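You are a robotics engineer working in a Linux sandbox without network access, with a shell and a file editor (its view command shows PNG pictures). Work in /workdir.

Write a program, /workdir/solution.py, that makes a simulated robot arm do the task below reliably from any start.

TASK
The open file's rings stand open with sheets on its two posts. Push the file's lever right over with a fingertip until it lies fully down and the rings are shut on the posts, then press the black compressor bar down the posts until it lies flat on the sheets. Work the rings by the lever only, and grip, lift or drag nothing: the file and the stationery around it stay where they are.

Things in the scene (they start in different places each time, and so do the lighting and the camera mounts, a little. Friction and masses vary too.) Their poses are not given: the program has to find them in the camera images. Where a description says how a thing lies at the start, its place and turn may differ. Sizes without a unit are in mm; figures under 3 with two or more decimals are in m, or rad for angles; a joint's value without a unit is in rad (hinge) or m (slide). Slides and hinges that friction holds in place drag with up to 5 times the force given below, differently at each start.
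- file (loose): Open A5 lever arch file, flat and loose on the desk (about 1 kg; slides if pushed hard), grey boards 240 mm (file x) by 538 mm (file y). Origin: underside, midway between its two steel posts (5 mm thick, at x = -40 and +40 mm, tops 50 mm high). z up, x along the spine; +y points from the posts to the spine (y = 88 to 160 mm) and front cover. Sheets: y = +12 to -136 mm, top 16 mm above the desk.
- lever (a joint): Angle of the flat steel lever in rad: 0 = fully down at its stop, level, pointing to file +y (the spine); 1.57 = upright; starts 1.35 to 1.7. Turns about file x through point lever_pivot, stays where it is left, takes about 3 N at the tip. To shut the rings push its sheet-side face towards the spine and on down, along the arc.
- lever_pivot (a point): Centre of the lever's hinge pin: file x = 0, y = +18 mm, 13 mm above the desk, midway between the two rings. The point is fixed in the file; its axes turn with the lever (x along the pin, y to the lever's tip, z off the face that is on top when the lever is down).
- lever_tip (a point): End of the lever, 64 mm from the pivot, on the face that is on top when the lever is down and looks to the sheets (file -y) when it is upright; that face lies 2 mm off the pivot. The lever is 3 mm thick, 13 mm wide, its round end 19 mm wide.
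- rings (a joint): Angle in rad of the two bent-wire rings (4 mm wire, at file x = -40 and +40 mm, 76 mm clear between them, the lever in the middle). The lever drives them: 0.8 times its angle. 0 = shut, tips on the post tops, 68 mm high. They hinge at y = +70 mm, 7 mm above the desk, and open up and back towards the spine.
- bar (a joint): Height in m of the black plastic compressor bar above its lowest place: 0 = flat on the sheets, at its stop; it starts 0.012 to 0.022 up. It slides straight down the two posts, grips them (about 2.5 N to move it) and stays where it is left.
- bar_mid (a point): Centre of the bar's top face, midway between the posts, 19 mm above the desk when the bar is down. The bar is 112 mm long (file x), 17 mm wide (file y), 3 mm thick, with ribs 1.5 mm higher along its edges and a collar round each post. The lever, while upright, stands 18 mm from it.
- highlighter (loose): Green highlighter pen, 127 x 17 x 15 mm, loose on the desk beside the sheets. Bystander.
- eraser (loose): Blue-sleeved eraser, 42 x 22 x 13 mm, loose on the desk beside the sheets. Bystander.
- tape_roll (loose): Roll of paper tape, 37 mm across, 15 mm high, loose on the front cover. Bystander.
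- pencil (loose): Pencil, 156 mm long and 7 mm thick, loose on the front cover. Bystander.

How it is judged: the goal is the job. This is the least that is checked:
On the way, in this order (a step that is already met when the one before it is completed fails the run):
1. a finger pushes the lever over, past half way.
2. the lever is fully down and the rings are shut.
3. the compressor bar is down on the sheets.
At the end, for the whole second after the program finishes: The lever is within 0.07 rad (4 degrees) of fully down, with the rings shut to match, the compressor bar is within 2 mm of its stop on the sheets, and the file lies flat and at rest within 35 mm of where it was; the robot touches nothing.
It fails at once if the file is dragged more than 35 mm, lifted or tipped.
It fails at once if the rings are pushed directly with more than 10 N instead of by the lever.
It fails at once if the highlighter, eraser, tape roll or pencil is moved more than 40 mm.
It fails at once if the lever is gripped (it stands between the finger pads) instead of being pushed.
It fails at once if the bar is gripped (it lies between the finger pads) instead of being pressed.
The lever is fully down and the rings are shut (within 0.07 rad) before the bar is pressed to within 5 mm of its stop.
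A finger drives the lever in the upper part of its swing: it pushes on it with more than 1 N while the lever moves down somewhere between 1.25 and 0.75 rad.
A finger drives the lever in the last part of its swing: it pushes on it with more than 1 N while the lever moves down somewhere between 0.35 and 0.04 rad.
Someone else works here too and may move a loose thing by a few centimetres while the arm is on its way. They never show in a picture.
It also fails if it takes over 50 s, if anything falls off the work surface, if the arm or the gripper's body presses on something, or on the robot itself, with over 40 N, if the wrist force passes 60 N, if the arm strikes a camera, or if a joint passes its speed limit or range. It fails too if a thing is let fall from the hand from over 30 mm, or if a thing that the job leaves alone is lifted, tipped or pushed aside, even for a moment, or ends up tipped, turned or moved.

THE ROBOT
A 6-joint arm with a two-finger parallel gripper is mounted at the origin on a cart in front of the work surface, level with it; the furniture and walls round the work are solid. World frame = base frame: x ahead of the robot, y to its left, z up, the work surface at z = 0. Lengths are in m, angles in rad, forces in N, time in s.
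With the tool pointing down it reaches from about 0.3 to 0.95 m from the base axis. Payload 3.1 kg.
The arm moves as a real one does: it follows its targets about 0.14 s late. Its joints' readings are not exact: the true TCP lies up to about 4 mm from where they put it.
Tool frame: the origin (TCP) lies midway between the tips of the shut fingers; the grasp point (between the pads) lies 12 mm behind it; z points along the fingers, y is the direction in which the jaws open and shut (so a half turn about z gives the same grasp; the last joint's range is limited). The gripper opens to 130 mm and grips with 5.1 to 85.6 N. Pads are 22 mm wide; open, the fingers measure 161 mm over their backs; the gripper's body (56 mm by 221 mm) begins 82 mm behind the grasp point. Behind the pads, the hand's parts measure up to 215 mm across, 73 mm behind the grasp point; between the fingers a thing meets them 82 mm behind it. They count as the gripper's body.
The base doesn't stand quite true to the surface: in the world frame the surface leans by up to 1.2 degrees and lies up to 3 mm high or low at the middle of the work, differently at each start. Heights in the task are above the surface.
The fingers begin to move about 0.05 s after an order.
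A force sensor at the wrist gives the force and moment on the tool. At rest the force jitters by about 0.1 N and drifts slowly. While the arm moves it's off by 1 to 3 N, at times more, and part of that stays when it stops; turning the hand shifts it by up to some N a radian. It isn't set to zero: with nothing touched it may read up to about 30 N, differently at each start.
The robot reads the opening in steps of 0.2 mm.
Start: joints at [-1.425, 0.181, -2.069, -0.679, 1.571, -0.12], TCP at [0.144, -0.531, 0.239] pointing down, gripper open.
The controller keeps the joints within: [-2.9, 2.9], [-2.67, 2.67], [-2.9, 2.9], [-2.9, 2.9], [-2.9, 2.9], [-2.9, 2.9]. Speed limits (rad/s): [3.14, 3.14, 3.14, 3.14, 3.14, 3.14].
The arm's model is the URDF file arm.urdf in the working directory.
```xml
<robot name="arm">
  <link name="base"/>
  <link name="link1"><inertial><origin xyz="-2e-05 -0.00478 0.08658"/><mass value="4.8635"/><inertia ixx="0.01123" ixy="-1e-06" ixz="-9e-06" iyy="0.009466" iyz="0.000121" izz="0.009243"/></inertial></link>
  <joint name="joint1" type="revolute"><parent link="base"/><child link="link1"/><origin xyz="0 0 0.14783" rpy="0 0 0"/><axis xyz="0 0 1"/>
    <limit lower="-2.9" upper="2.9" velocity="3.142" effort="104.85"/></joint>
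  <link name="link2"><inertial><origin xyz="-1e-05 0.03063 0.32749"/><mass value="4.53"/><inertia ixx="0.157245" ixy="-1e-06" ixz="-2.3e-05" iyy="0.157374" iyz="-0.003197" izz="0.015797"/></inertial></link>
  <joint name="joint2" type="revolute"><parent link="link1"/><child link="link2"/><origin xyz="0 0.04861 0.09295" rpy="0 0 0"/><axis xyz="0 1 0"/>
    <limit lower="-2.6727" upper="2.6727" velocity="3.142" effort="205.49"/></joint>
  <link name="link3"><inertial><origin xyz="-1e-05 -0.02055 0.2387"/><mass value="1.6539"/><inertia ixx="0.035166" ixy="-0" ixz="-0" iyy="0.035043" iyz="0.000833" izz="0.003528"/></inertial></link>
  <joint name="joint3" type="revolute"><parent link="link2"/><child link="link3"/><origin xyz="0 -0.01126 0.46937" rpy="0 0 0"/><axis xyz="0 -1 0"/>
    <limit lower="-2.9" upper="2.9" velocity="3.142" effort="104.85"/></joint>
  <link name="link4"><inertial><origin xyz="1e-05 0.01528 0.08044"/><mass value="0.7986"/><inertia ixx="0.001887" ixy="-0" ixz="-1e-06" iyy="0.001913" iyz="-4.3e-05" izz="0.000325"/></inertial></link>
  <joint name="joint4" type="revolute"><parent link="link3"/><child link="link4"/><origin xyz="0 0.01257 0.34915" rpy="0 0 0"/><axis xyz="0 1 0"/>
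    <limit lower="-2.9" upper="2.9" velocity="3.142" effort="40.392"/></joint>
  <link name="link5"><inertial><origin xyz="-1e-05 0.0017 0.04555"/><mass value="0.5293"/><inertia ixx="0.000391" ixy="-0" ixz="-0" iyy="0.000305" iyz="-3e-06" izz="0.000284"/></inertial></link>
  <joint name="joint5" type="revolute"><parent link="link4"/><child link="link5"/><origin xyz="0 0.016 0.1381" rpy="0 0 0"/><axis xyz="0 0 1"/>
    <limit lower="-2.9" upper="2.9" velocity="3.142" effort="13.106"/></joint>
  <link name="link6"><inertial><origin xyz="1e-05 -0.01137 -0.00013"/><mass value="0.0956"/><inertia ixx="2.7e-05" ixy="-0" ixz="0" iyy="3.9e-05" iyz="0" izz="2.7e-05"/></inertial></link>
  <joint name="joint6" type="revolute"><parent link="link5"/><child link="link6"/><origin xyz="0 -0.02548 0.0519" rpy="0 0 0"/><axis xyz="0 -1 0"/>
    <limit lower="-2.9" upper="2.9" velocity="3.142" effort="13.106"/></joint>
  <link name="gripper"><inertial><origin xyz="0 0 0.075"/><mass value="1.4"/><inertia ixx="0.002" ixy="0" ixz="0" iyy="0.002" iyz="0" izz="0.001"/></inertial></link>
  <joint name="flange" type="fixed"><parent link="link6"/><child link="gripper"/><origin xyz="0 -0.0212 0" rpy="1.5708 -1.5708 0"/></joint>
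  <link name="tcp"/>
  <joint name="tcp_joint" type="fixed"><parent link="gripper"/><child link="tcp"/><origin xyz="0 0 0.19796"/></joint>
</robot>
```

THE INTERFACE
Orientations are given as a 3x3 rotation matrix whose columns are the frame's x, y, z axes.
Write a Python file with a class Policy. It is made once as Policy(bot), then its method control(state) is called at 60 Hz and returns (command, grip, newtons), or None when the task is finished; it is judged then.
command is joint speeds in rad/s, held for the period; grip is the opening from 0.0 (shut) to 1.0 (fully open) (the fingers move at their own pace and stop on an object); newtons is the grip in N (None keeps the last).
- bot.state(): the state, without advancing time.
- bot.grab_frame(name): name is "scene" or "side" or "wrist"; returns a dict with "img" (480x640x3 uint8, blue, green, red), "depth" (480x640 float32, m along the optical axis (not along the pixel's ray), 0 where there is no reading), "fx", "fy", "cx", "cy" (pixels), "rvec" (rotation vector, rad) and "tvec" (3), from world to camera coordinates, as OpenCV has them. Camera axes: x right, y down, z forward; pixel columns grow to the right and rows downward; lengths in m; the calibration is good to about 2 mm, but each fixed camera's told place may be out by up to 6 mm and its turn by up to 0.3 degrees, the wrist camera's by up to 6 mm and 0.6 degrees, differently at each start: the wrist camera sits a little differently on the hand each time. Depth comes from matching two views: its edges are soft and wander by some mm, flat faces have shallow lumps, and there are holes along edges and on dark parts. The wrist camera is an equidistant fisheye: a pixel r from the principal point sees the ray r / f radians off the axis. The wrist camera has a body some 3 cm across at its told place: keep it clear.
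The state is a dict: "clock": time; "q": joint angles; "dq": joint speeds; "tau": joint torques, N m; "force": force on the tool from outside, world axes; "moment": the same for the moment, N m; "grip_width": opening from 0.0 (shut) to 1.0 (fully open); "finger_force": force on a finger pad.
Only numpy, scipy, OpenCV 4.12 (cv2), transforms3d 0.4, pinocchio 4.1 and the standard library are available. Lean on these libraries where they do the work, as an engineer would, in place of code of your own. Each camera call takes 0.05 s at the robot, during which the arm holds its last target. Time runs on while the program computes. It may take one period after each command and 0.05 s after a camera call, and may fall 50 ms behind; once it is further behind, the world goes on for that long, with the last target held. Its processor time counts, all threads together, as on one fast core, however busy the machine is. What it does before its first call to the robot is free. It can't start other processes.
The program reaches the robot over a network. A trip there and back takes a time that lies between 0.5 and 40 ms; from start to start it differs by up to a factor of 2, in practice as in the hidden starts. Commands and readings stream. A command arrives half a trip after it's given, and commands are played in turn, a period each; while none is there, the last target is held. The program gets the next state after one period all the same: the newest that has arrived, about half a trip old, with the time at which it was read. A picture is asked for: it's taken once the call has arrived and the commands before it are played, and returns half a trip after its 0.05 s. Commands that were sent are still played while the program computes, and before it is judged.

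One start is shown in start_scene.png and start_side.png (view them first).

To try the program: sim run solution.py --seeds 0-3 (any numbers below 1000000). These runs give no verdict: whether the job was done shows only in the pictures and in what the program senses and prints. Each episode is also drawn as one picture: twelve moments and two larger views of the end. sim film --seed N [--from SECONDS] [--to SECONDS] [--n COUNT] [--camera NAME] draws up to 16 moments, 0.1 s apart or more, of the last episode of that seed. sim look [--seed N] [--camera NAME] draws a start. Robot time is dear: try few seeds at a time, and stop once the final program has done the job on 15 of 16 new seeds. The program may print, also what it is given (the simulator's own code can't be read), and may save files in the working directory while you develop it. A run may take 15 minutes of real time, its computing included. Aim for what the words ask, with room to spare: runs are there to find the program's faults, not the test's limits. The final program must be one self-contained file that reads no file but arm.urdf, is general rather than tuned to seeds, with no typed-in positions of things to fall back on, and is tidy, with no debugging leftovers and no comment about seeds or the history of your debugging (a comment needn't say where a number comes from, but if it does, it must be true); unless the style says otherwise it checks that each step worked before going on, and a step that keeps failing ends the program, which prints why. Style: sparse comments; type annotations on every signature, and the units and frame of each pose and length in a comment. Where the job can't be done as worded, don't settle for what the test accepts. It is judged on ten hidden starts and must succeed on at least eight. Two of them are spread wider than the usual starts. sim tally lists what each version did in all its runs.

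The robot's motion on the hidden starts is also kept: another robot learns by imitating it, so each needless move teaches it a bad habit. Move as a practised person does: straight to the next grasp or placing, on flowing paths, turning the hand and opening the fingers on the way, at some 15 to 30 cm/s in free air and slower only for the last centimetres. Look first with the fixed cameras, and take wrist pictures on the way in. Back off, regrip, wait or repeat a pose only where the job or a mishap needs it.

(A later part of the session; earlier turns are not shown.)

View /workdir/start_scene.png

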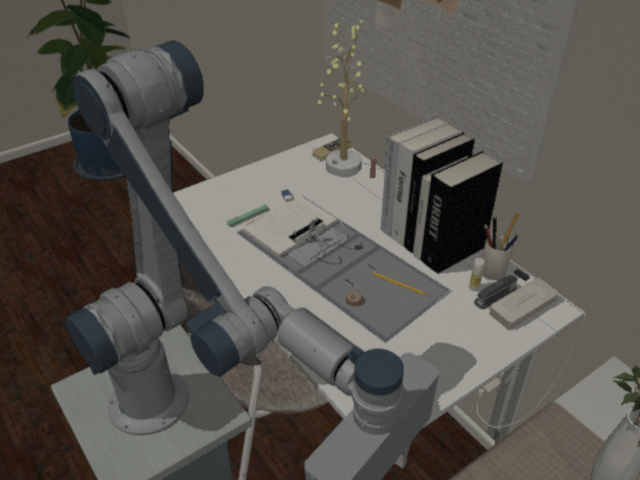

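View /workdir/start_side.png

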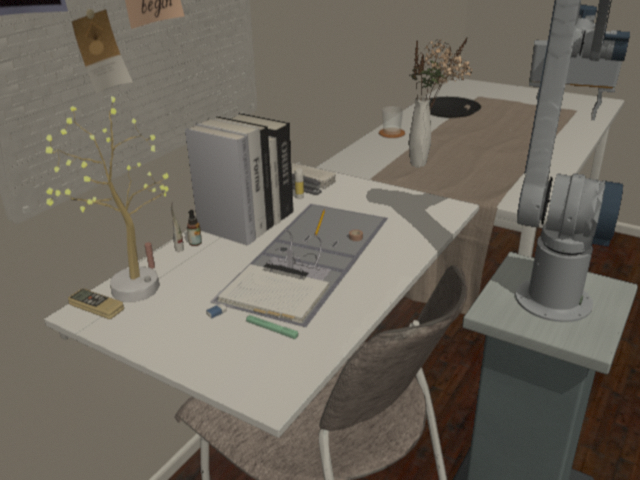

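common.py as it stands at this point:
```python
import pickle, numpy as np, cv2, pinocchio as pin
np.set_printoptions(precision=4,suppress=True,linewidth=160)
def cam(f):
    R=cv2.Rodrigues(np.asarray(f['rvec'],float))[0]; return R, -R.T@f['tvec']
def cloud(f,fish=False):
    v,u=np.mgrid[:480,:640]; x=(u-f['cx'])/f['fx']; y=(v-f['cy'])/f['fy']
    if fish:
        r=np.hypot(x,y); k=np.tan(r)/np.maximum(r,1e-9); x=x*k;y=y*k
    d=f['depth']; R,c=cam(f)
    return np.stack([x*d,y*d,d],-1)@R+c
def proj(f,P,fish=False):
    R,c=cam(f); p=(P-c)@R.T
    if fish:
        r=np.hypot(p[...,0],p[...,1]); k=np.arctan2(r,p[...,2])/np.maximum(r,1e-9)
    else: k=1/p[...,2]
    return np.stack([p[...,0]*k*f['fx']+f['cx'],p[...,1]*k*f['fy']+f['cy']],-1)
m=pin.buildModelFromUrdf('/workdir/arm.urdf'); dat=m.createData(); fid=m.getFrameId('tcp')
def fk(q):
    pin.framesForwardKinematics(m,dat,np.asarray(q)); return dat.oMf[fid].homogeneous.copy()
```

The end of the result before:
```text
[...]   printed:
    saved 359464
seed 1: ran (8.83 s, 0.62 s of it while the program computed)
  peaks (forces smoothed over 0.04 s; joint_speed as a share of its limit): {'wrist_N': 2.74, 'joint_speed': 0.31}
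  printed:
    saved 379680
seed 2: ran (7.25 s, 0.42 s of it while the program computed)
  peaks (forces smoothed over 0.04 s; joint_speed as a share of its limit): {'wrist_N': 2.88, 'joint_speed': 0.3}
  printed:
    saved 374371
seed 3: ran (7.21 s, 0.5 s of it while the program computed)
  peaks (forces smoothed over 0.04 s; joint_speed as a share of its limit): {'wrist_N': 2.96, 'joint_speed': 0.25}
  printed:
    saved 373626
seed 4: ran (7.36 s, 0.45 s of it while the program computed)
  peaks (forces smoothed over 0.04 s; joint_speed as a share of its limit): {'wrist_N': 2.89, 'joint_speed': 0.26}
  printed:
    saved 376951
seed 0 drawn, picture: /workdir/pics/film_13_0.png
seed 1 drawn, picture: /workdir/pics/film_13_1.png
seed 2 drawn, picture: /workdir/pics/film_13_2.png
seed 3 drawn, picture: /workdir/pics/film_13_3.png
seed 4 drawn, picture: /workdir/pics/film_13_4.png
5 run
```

```bash
cd /workdir; cat > a2.py <<'E'
from common import *
H=[359464,379680,374371,373626,376951]
rows=[]
for h in H:
    d=pickle.load(open(f'data/hover_{h}.pkl','rb')); F=d['frames']
    rows.append(np.hstack([F[i]['img'] for i in (3,5,6)]))
cv2.imwrite('pics/o1.png',np.vstack(rows[:3]))
d=pickle.load(open(f'data/hover_{H[0]}.pkl','rb')); F=d['frames']
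r=[]
for i in (5,6):
    f=F[i]; z=cloud(f,True)[...,2]; zz=cv2.applyColorMap(np.clip((z+.01)/.13*255,0,255).astype(np.uint8),cv2.COLORMAP_JET); zz[f['depth']==0]=0
    r.append(cv2.resize(np.hstack([f['img'],zz]),None,fx=1.5,fy=1.5))
cv2.imwrite('pics/o2.png',np.vstack(r))
E
python3 a2.py
```

View /workdir/pics/o1.png

View /workdir/pics/o2.png

View /workdir/pics/film_13_0.png

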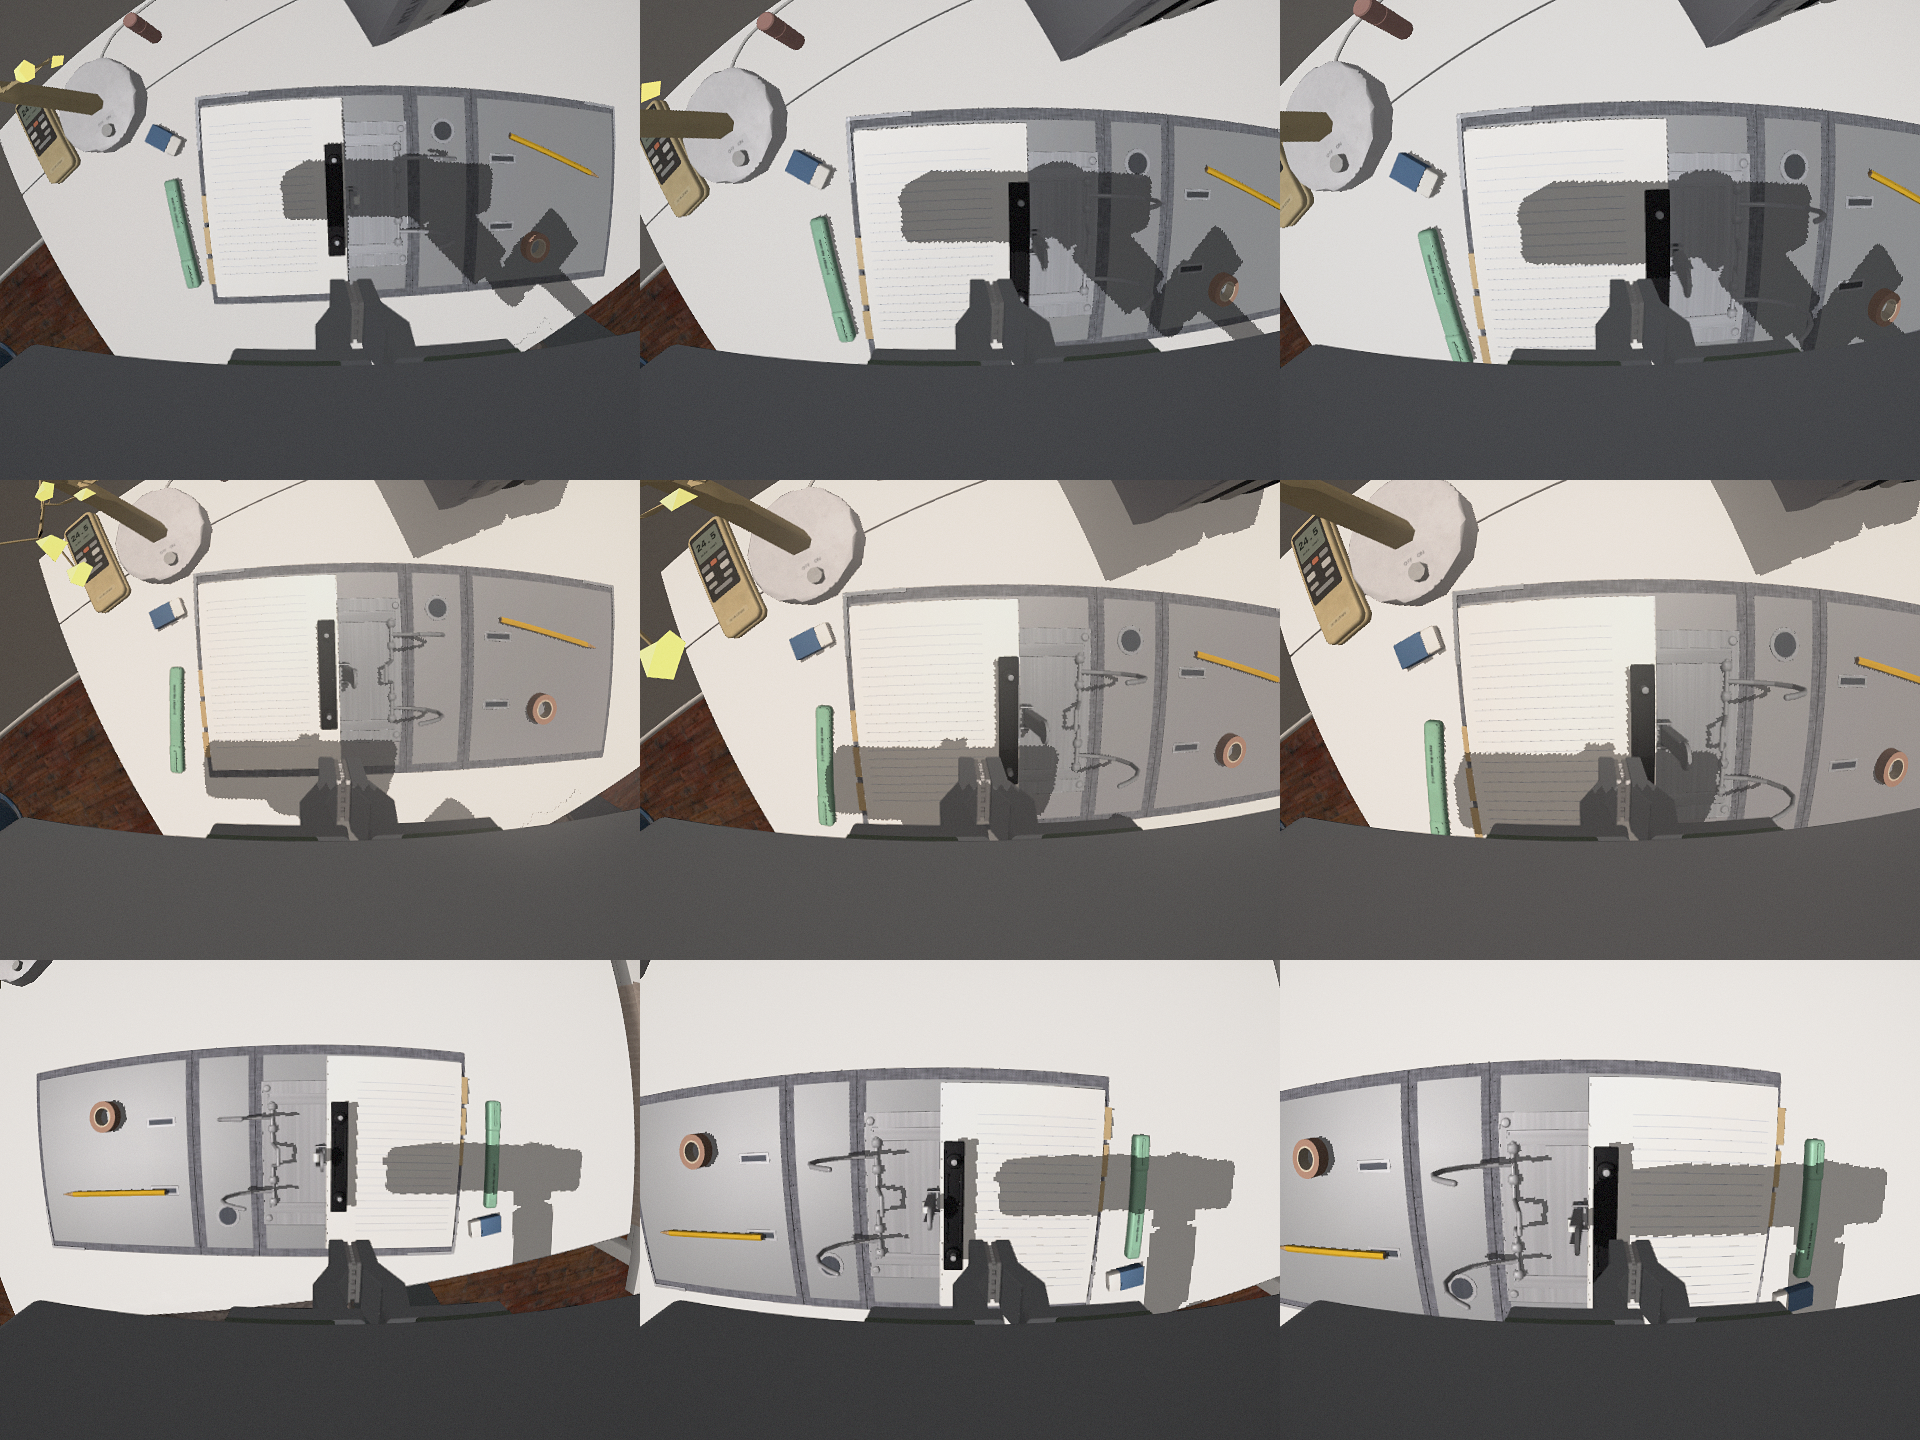

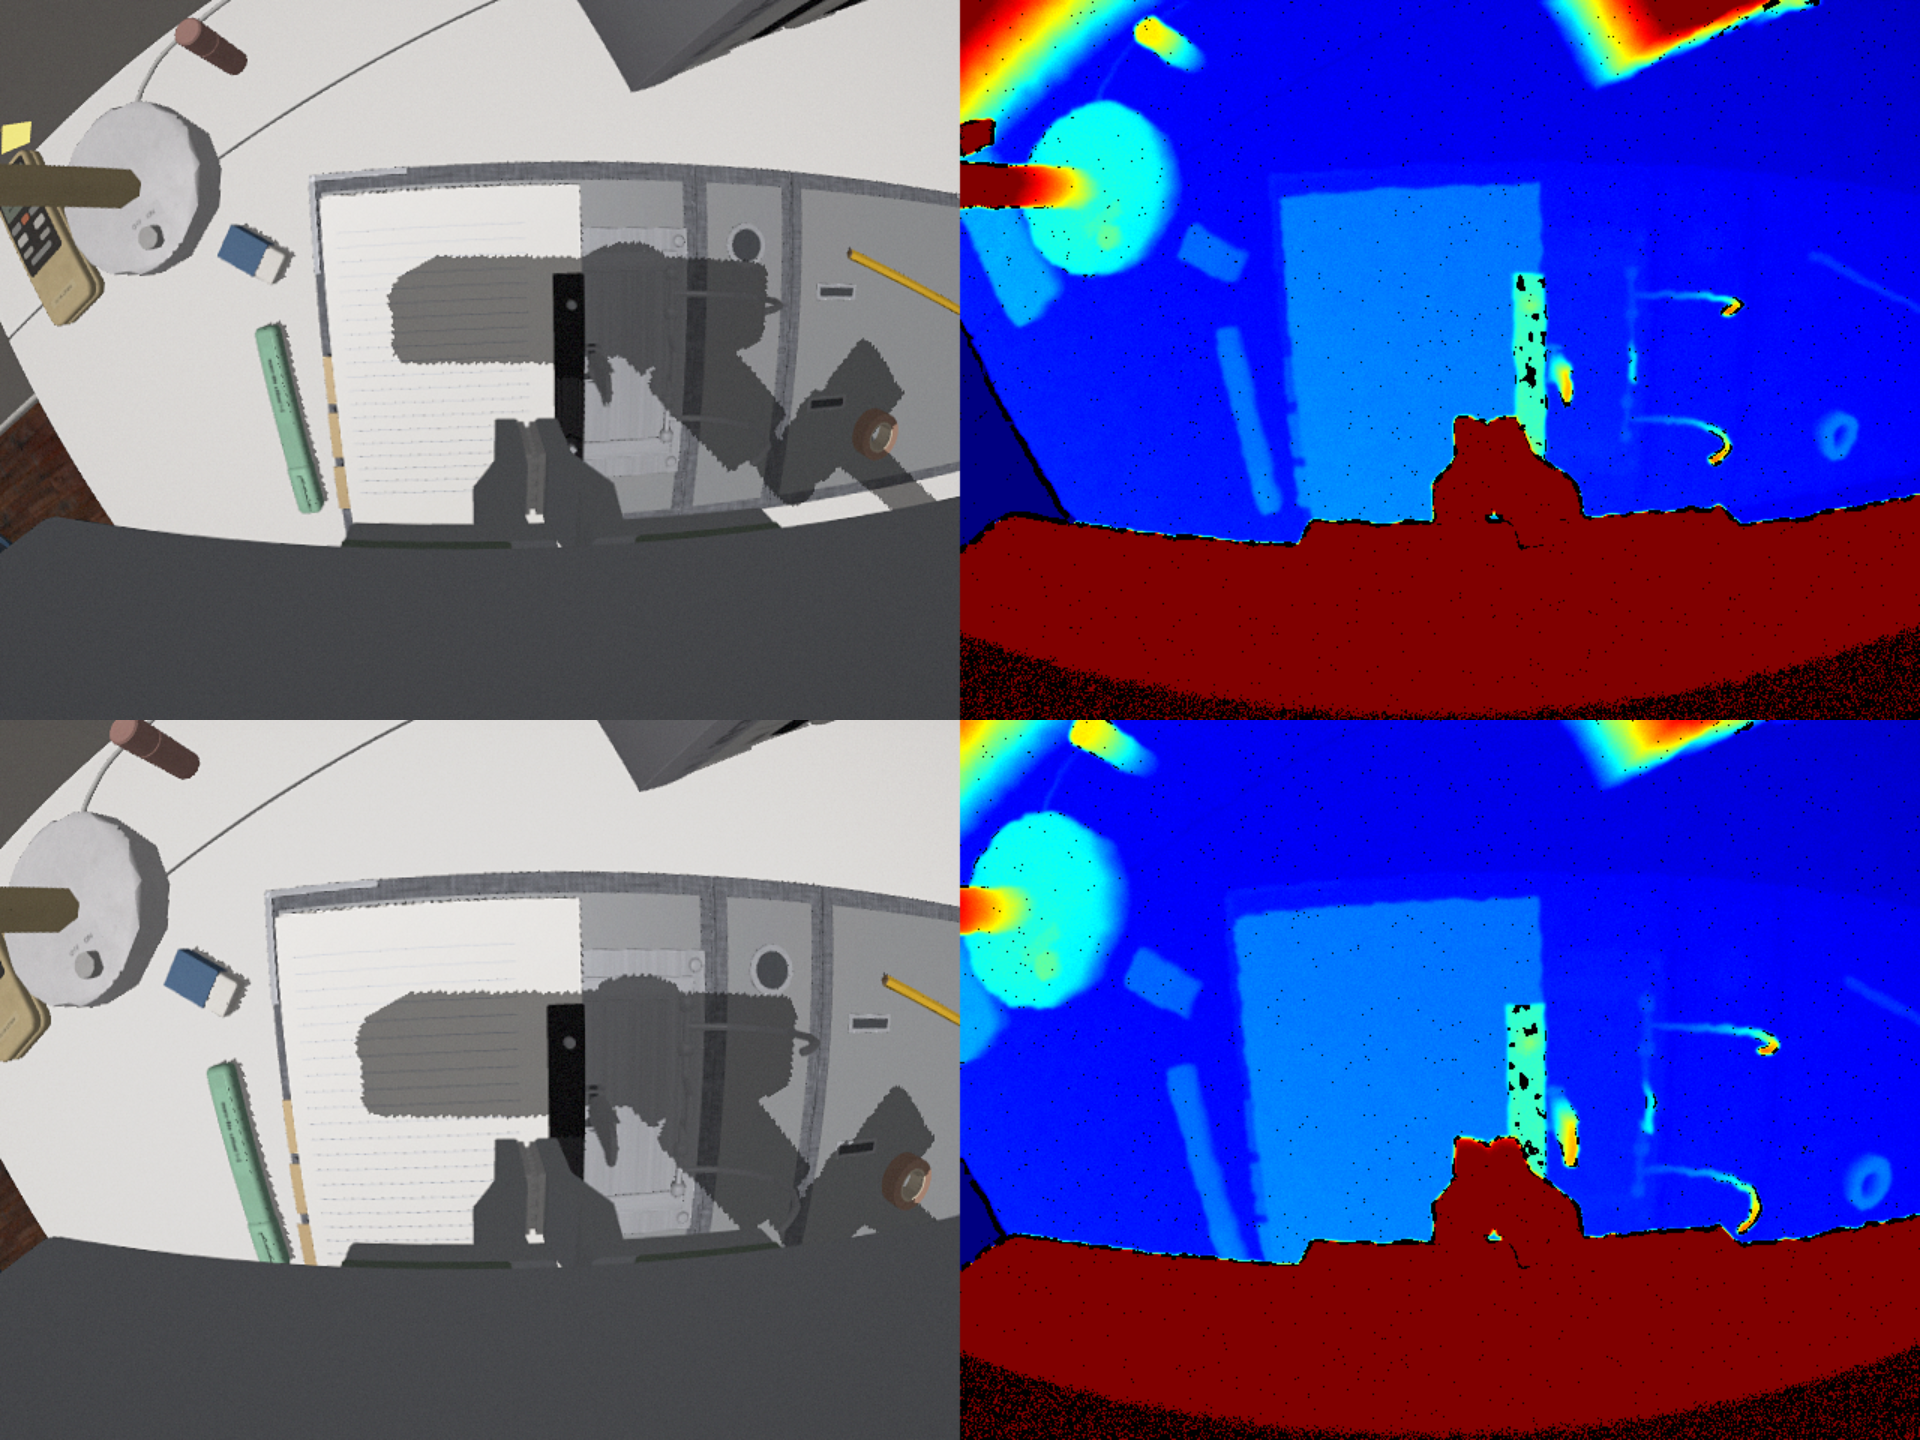

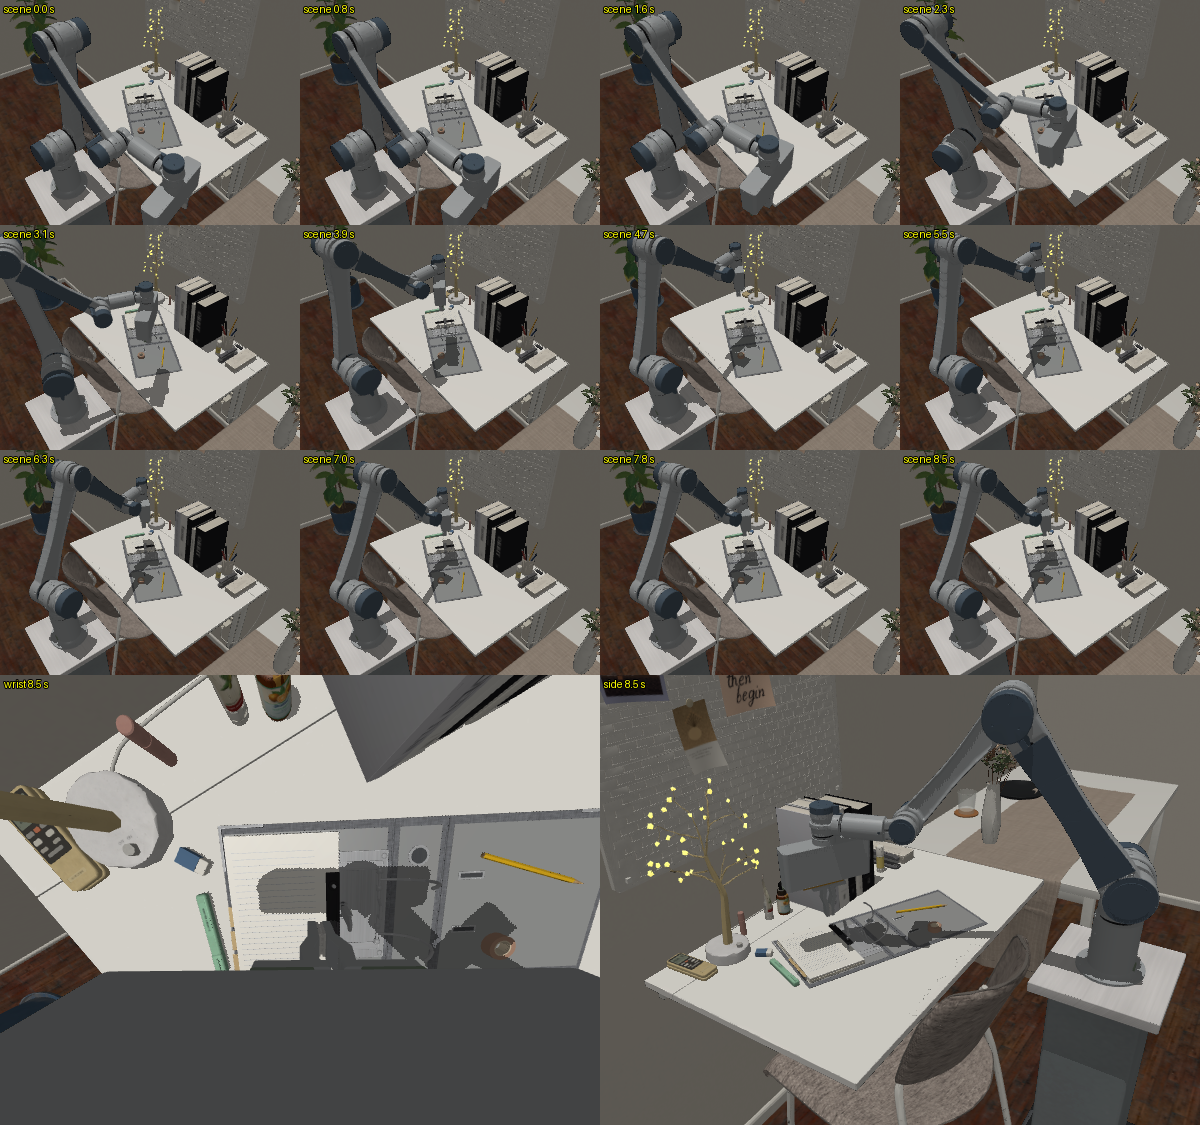

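```bash
cd /workdir; cat > a3.py <<'E'
from common import *
H=[359464,379680,374371,373626,376951]
def scat(P,i,j,lim,col=None,S=4000):
    im=np.full((int((lim[3]-lim[2])*S),int((lim[1]-lim[0])*S),3),255,np.uint8)
    for a in np.arange(-.2,.2,.01):
        c=(170,170,170) if abs(a)<1e-6 else (230,230,230)
        x=int((a-lim[0])*S); y=int((lim[3]-a)*S); cv2.line(im,(x,0),(x,9999),c); cv2.line(im,(0,y),(9999,y),c)
    u=((P[:,i]-lim[0])*S).astype(int); v=((lim[3]-P[:,j])*S).astype(int); k=(u>=0)&(v>=0)&(u<im.shape[1]-1)&(v<im.shape[0]-1)
    for a in(0,1):
        for b in (0,1): im[v[k]+a,u[k]+b]=0 if col is None else col[k]
    return im
if __name__=='__main__':
  rows=[];cr=[]
  for h in H:
    d=pickle.load(open(f'data/hover_{h}.pkl','rb')); F=d['frames']; f=F[4]
    T=fk(f['st']['q']); P=(cloud(f,True)-T[:3,3])@T[:3,:3]; k=(f['depth']>0)&(P[...,2]<.03); P=P[k]; P[:,2]*=-1; c=f['img'][k]
    k=abs(P[:,1])<.05
    rows.append(np.vstack([scat(P,1,2,(-.045,.045,-.02,.1),c),scat(P[k],0,2,(-.045,.045,-.02,.1),c[k])]))
    cr.append(cv2.resize(cv2.convertScaleAbs(f['img'][265:375,305:425],alpha=1.6),(360,330),interpolation=cv2.INTER_CUBIC))
    print(f['st']['grip_width'],f['cx'],f['cy'],f['fx'])
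  cv2.imwrite('pics/o1.png',np.vstack([np.hstack(rows),np.hstack(cr)]))
E
python3 a3.py
```

View /workdir/pics/o1.png

```text
0.003842613897837091 315.2870318036097 239.4991167097853 371.64829954431775
0.003842613897837091 315.2870318036097 239.4991167097853 371.64829954431775
0.003842613897837091 315.2870318036097 239.4991167097853 371.64829954431775
0.003842613897837091 315.2870318036097 239.4991167097853 371.64829954431775
0.003842613897837091 315.2870318036097 239.4991167097853 371.64829954431775
```

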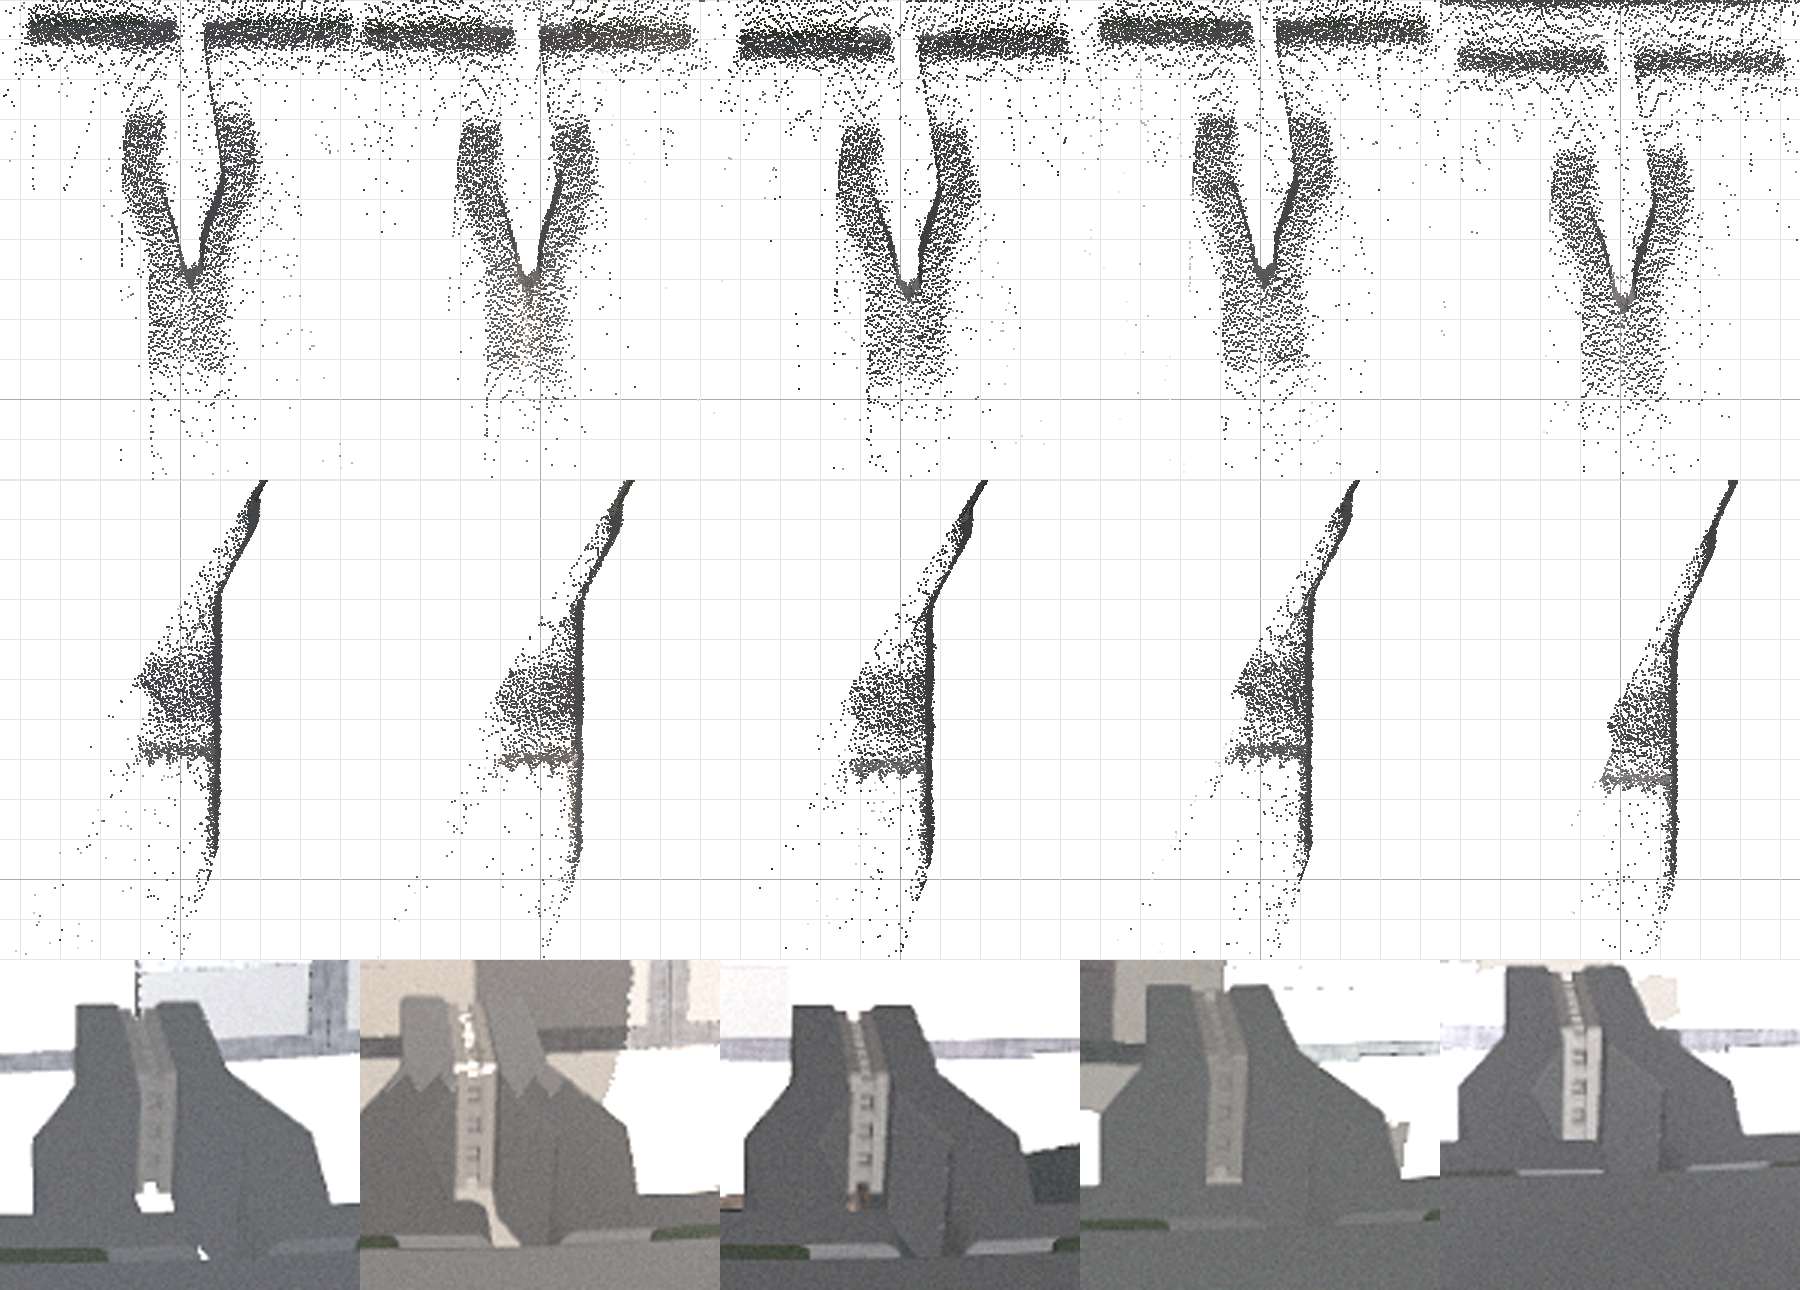

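```bash
cd /workdir; cat > a4.py <<'E'
from common import *
from a3 import scat
from scipy.optimize import least_squares
import time
H=[359464,379680,374371,373626,376951]
def camT(f):
    R,c=cam(f); T=np.eye(4); T[:3,:3]=R.T; T[:3,3]=c; return T
def ap(T,P): return P@T[:3,:3].T+T[:3,3]
def calib(P):
    x,y,z=P.T
    rail=(abs(y)>.022)&(abs(y)<.034)&(z>-.102)&(z<-.077)&(x<.027)
    dz=np.median(z[rail])+.0895
    tip=(abs(y)<.025)&(z-dz>-.026)&(z-dz<-.010)&(abs(x-.011)<.012)
    return np.array([np.median(x[tip])-.011,np.mean(np.percentile(y[tip],[10,90])),dz]),rail.sum(),tip.sum(),np.ptp(np.percentile(y[tip],[2,98]))
def rz(a): return np.array([[np.cos(a),-np.sin(a),0],[np.sin(a),np.cos(a),0],[0,0,1]])
ims=[]
for h in H:
    d=pickle.load(open(f'data/hover_{h}.pkl','rb')); F=d['frames']
    mount=np.linalg.inv(fk(F[2]['st']['q']))@camT(F[2]); x,y,yaw=d['extra']; print(h,x,y,np.degrees(yaw))
    for i in(3,4,5,6):
        f=F[i]; C=camT(f); Tt=C@np.linalg.inv(mount)
        Pt=ap(np.linalg.inv(Tt),cloud(f,True)); ok=f['depth']>0
        off,*r=calib(Pt[ok]); Pt-=off; hand=(Pt[...,2]<.015)
        Pw=ap(Tt,Pt); ok&=~hand
        Fm=np.eye(4); Fm[:3,:3]=rz(yaw); Fm[:3,3]=x,y,0
        for it in range(2):
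            P=ap(np.linalg.inv(Fm),Pw)
            k=ok&(abs(P[...,0])<.08)&(P[...,1]<-.03)&(P[...,1]>-.11); Q=P[k]; A=np.c_[Q[:,:2],np.ones(len(Q))]
            c=np.linalg.lstsq(A,Q[:,2],rcond=None)[0]; sd=np.std(A@c-Q[:,2])
            D=np.eye(4); D[:3,:3]=pin.exp3(np.array([c[1],-c[0],0])); D[2,3]=c[2]-.016; Fm=Fm@D
            P=ap(np.linalg.inv(Fm),Pw); hh=P[...,2]
            sheet=ok&(hh>.010)&(hh<.020); low=ok&(hh<=.010)
            n,lab=cv2.connectedComponents(sheet.astype(np.uint8),connectivity=4); sheet=lab==np.bincount(lab[k]).argmax()
            e=sheet&(cv2.dilate(low.astype(np.uint8),np.ones((3,3)))>0)
            cc=ap(np.linalg.inv(Fm),ap(Tt,mount[:3,3]-off)); E=P[e]; E=cc+(E-cc)*((.016-cc[2])/(E[:,2]-cc[2]))[:,None]
            def res(p):
                q=(E-[p[0],p[1],0])@rz(p[2]); return np.maximum(abs(q[:,0])-.105,abs(q[:,1]+.062)-.074)
            p=least_squares(res,[0,0,0.],loss='soft_l1',f_scale=.002).x
            D=np.eye(4); D[:3,:3]=rz(p[2]); D[:2,3]=p[:2]; Fm=Fm@D
        q=(E-[p[0],p[1],0])@rz(p[2]); rr=res(p)
        sides=[np.median(rr[kk])*1e3 if kk.sum()>10 else np.nan for kk in(q[:,0]>.1,q[:,0]<-.1,q[:,1]>.007,q[:,1]<-.131)]
        P=ap(np.linalg.inv(Fm),Pw)[ok]
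        b=P[(abs(P[:,0])<.07)&(abs(P[:,1])<.012)&(P[:,2]>.028)&(P[:,2]<.046)]
        l=P[(abs(P[:,0])<.015)&(P[:,1]>0)&(P[:,1]<.05)&(P[:,2]>.05)]
        print(' ',off*1e3,r[:2],Fm[:3,3]*1e3,'%.2f'%np.degrees(np.arctan2(Fm[1,0],Fm[0,0])),Fm[:2,2],'sd %.1f'%(sd*1e3),np.round(sides,1),'bar',np.round(np.median(b,0)*1e3,1),'lev %d %.2f %.1f'%(len(l),np.median(np.arctan2(l[:,2]-.013,l[:,1]-.018)),np.median(l[:,0])*1e3))
        if i==6:
            k=abs(P[:,0])<.015; k2=abs(abs(P[:,0])-.04)<.008;k3=P[:,2]>.009
            ims.append(np.hstack([scat(P[k],1,2,(-.03,.13,-.005,.095),S=3500),scat(P[k2],1,2,(-.03,.16,-.005,.095),S=3500),scat(P[k3&(P[:,2]>.02)],0,1,(-.07,.07,-.02,.08),S=3500)[:350]]))
cv2.imwrite('pics/o1.png',np.vstack(ims))
E
python3 a4.py
```

View /workdir/pics/o1.png

```text
359464 0.6202144737854508 0.2654855015145078 152.0
  [-2.1436  1.8403 -3.2503] [np.int64(1242), np.int64(599)] [614.2449 267.815    3.1475] 153.92 [ 0.0067 -0.0159] sd 2.6 [-1.9 -1.1 -0.5 -0.5] bar [-2.2  0.1 40.3] lev 76 1.64 -1.2
  [-2.2609  1.6233 -3.2133] [np.int64(1279), np.int64(563)] [614.2674 267.3728   3.3885] 153.87 [ 0.0095 -0.0143] sd 3.8 [-1.8 -1.3 -0.1 -0.2] bar [-1.6 -0.3 40.2] lev 75 1.63 -1.7
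  [-2.0374  1.664  -3.1897] [np.int64(1256), np.int64(571)] [614.1219 268.3063   5.1024] 153.62 [0.0243 0.0014] sd 5.7 [ nan  0.  -1.2 -0.7] bar [-13.9   2.   38.4] lev 140 1.61 -4.1
  [-2.1551  1.7274 -3.0215] [np.int64(1269), np.int64(586)] [614.3955 267.7481   3.607 ] 153.80 [ 0.0144 -0.0118] sd 2.4 [ nan -0.  -0.9 -0.7] bar [-23.3   1.1  39.8] lev 287 1.64 -3.5
379680 0.6244353437413996 0.34127963674768336 156.0
  [-1.5047 -3.7243 -1.8731] [np.int64(1133), np.int64(580)] [618.1227 343.6948  -4.5118] 157.42 [0.0276 0.0044] sd 2.0 [-0.2 -0.4  0.1  0.1] bar [-1.5  0.1 35.6] lev 120 1.48 -1.3
  [-1.5895 -3.6938 -1.9293] [np.int64(1144), np.int64(555)] [618.0909 343.8944  -4.673 ] 157.36 [0.0256 0.0034] sd 0.8 [-0.7 -0.3 -0.1  0. ] bar [-4.   0.1 35.7] lev 132 1.48 -1.4
  [-1.6112 -3.5625 -1.8344] [np.int64(1123), np.int64(561)] [619.0632 344.9497  -2.3501] 157.17 [0.0413 0.0175] sd 6.0 [ nan -0.1 -0.1 -0.3] bar [-8.6  2.1 34.1] lev 226 1.43 -1.4
  [-1.5104 -3.3424 -1.9128] [np.int64(1150), np.int64(590)] [619.0355 345.1017  -3.6802] 157.07 [0.0334 0.0056] sd 2.3 [ nan  0.1 -0.4 -0.5] bar [-21.4   1.3  35.4] lev 399 1.46 -2.6
374371 0.47874253548095214 0.08120675947604614 352.0
  [-3.9926  1.5749 -0.4393] [np.int64(1281), np.int64(610)] [474.4123  70.1392  -4.9974] -8.82 [ 0.0078 -0.0112] sd 2.7 [-0.7 -1.1  0.2 -0.1] bar [ 1.8  0.9 38.5] lev 81 1.53 -0.2
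  [-4.0187  1.8278 -0.4133] [np.int64(1297), np.int64(599)] [474.4604  70.6237  -4.9878] -9.05 [ 0.0075 -0.0097] sd 3.0 [-0.6 -1.3  0.4  0.2] bar [ 2.   0.7 38.5] lev 68 1.55 1.0
  [-4.1186  1.3614 -0.292 ] [np.int64(1291), np.int64(566)] [474.4178  71.051   -3.4578] -8.76 [ 0.0152 -0.0214] sd 4.4 [0.  nan 0.2 0.2] bar [ 4.   0.1 37.5] lev 146 1.55 0.6
  [-4.0575  1.3628 -0.4132] [np.int64(1313), np.int64(602)] [475.2672  71.3529  -3.9313] -9.05 [ 0.0116 -0.0142] sd 2.3 [0.  nan 0.3 0.6] bar [16.   1.7 38.2] lev 232 1.55 2.3
373626 0.5867425354809522 -0.020793240523953954 352.0
  [ 0.849   0.8871 -3.1377] [np.int64(1175), np.int64(577)] [580.2502 -20.3945  -4.5582] -9.33 [-0.0067 -0.013 ] sd 1.1 [-0.7 -1.6 -0.  -0.1] bar [ 2.7  0.5 35.6] lev 126 1.40 0.2
  [ 0.8505  0.5576 -3.1818] [np.int64(1142), np.int64(573)] [580.1714 -20.7661  -4.0831] -9.22 [-0.005  -0.0192] sd 3.5 [-0.6 -1.5  0.1  0.1] bar [ 3.5  0.9 35.2] lev 131 1.40 0.4
  [ 0.9574  0.5716 -3.1151] [np.int64(1138), np.int64(551)] [580.3422 -20.9955  -2.74  ] -9.56 [ 0.0047 -0.0245] sd 4.9 [-0.   nan  0.   0.1] bar [ 3.9  0.6 34.4] lev 223 1.39 -0.5
  [ 0.9172  0.6837 -3.0727] [np.int64(1139), np.int64(569)] [580.9944 -21.4687  -3.2082] -9.33 [-0.     -0.0196] sd 2.8 [-0.   nan  0.3  0.4] bar [ 8.6  1.7 34.9] lev 359 1.39 0.5
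376951 0.5687425354809522 0.021206759476046083 352.0
  [2.1529 0.5528 4.2868] [np.int64(814), np.int64(490)] [565.3121  21.0213   2.1654] -9.69 [ 0.032 -0.011] sd 6.7 [-0.8 -1.3 -0.1 -0.3] bar [-0.7  0.9 34.2] lev 73 1.55 -0.7
  [2.2871 0.6462 4.3584] [np.int64(850), np.int64(466)] [565.3219  21.2411   1.9073] -9.79 [ 0.0279 -0.0069] sd 3.9 [-0.8 -1.4  0.1 -0.2] bar [ 0.2  0.6 34.4] lev 76 1.55 0.3
  [2.2206 0.6162 4.4964] [np.int64(823), np.int64(468)] [565.4479  21.003    3.7849] -9.98 [ 0.0348 -0.0196] sd 5.0 [0.1 nan 0.2 0.3] bar [ 2.4  1.1 33.3] lev 126 1.55 -0.3
  [2.0441 0.9979 4.4583] [np.int64(802), np.int64(510)] [566.3533  21.4376   2.668 ] -10.06 [ 0.033  -0.0069] sd 2.6 [-0.   nan  0.2  0.5] bar [10.1  1.  34.5] lev 275 1.57 1.3
```

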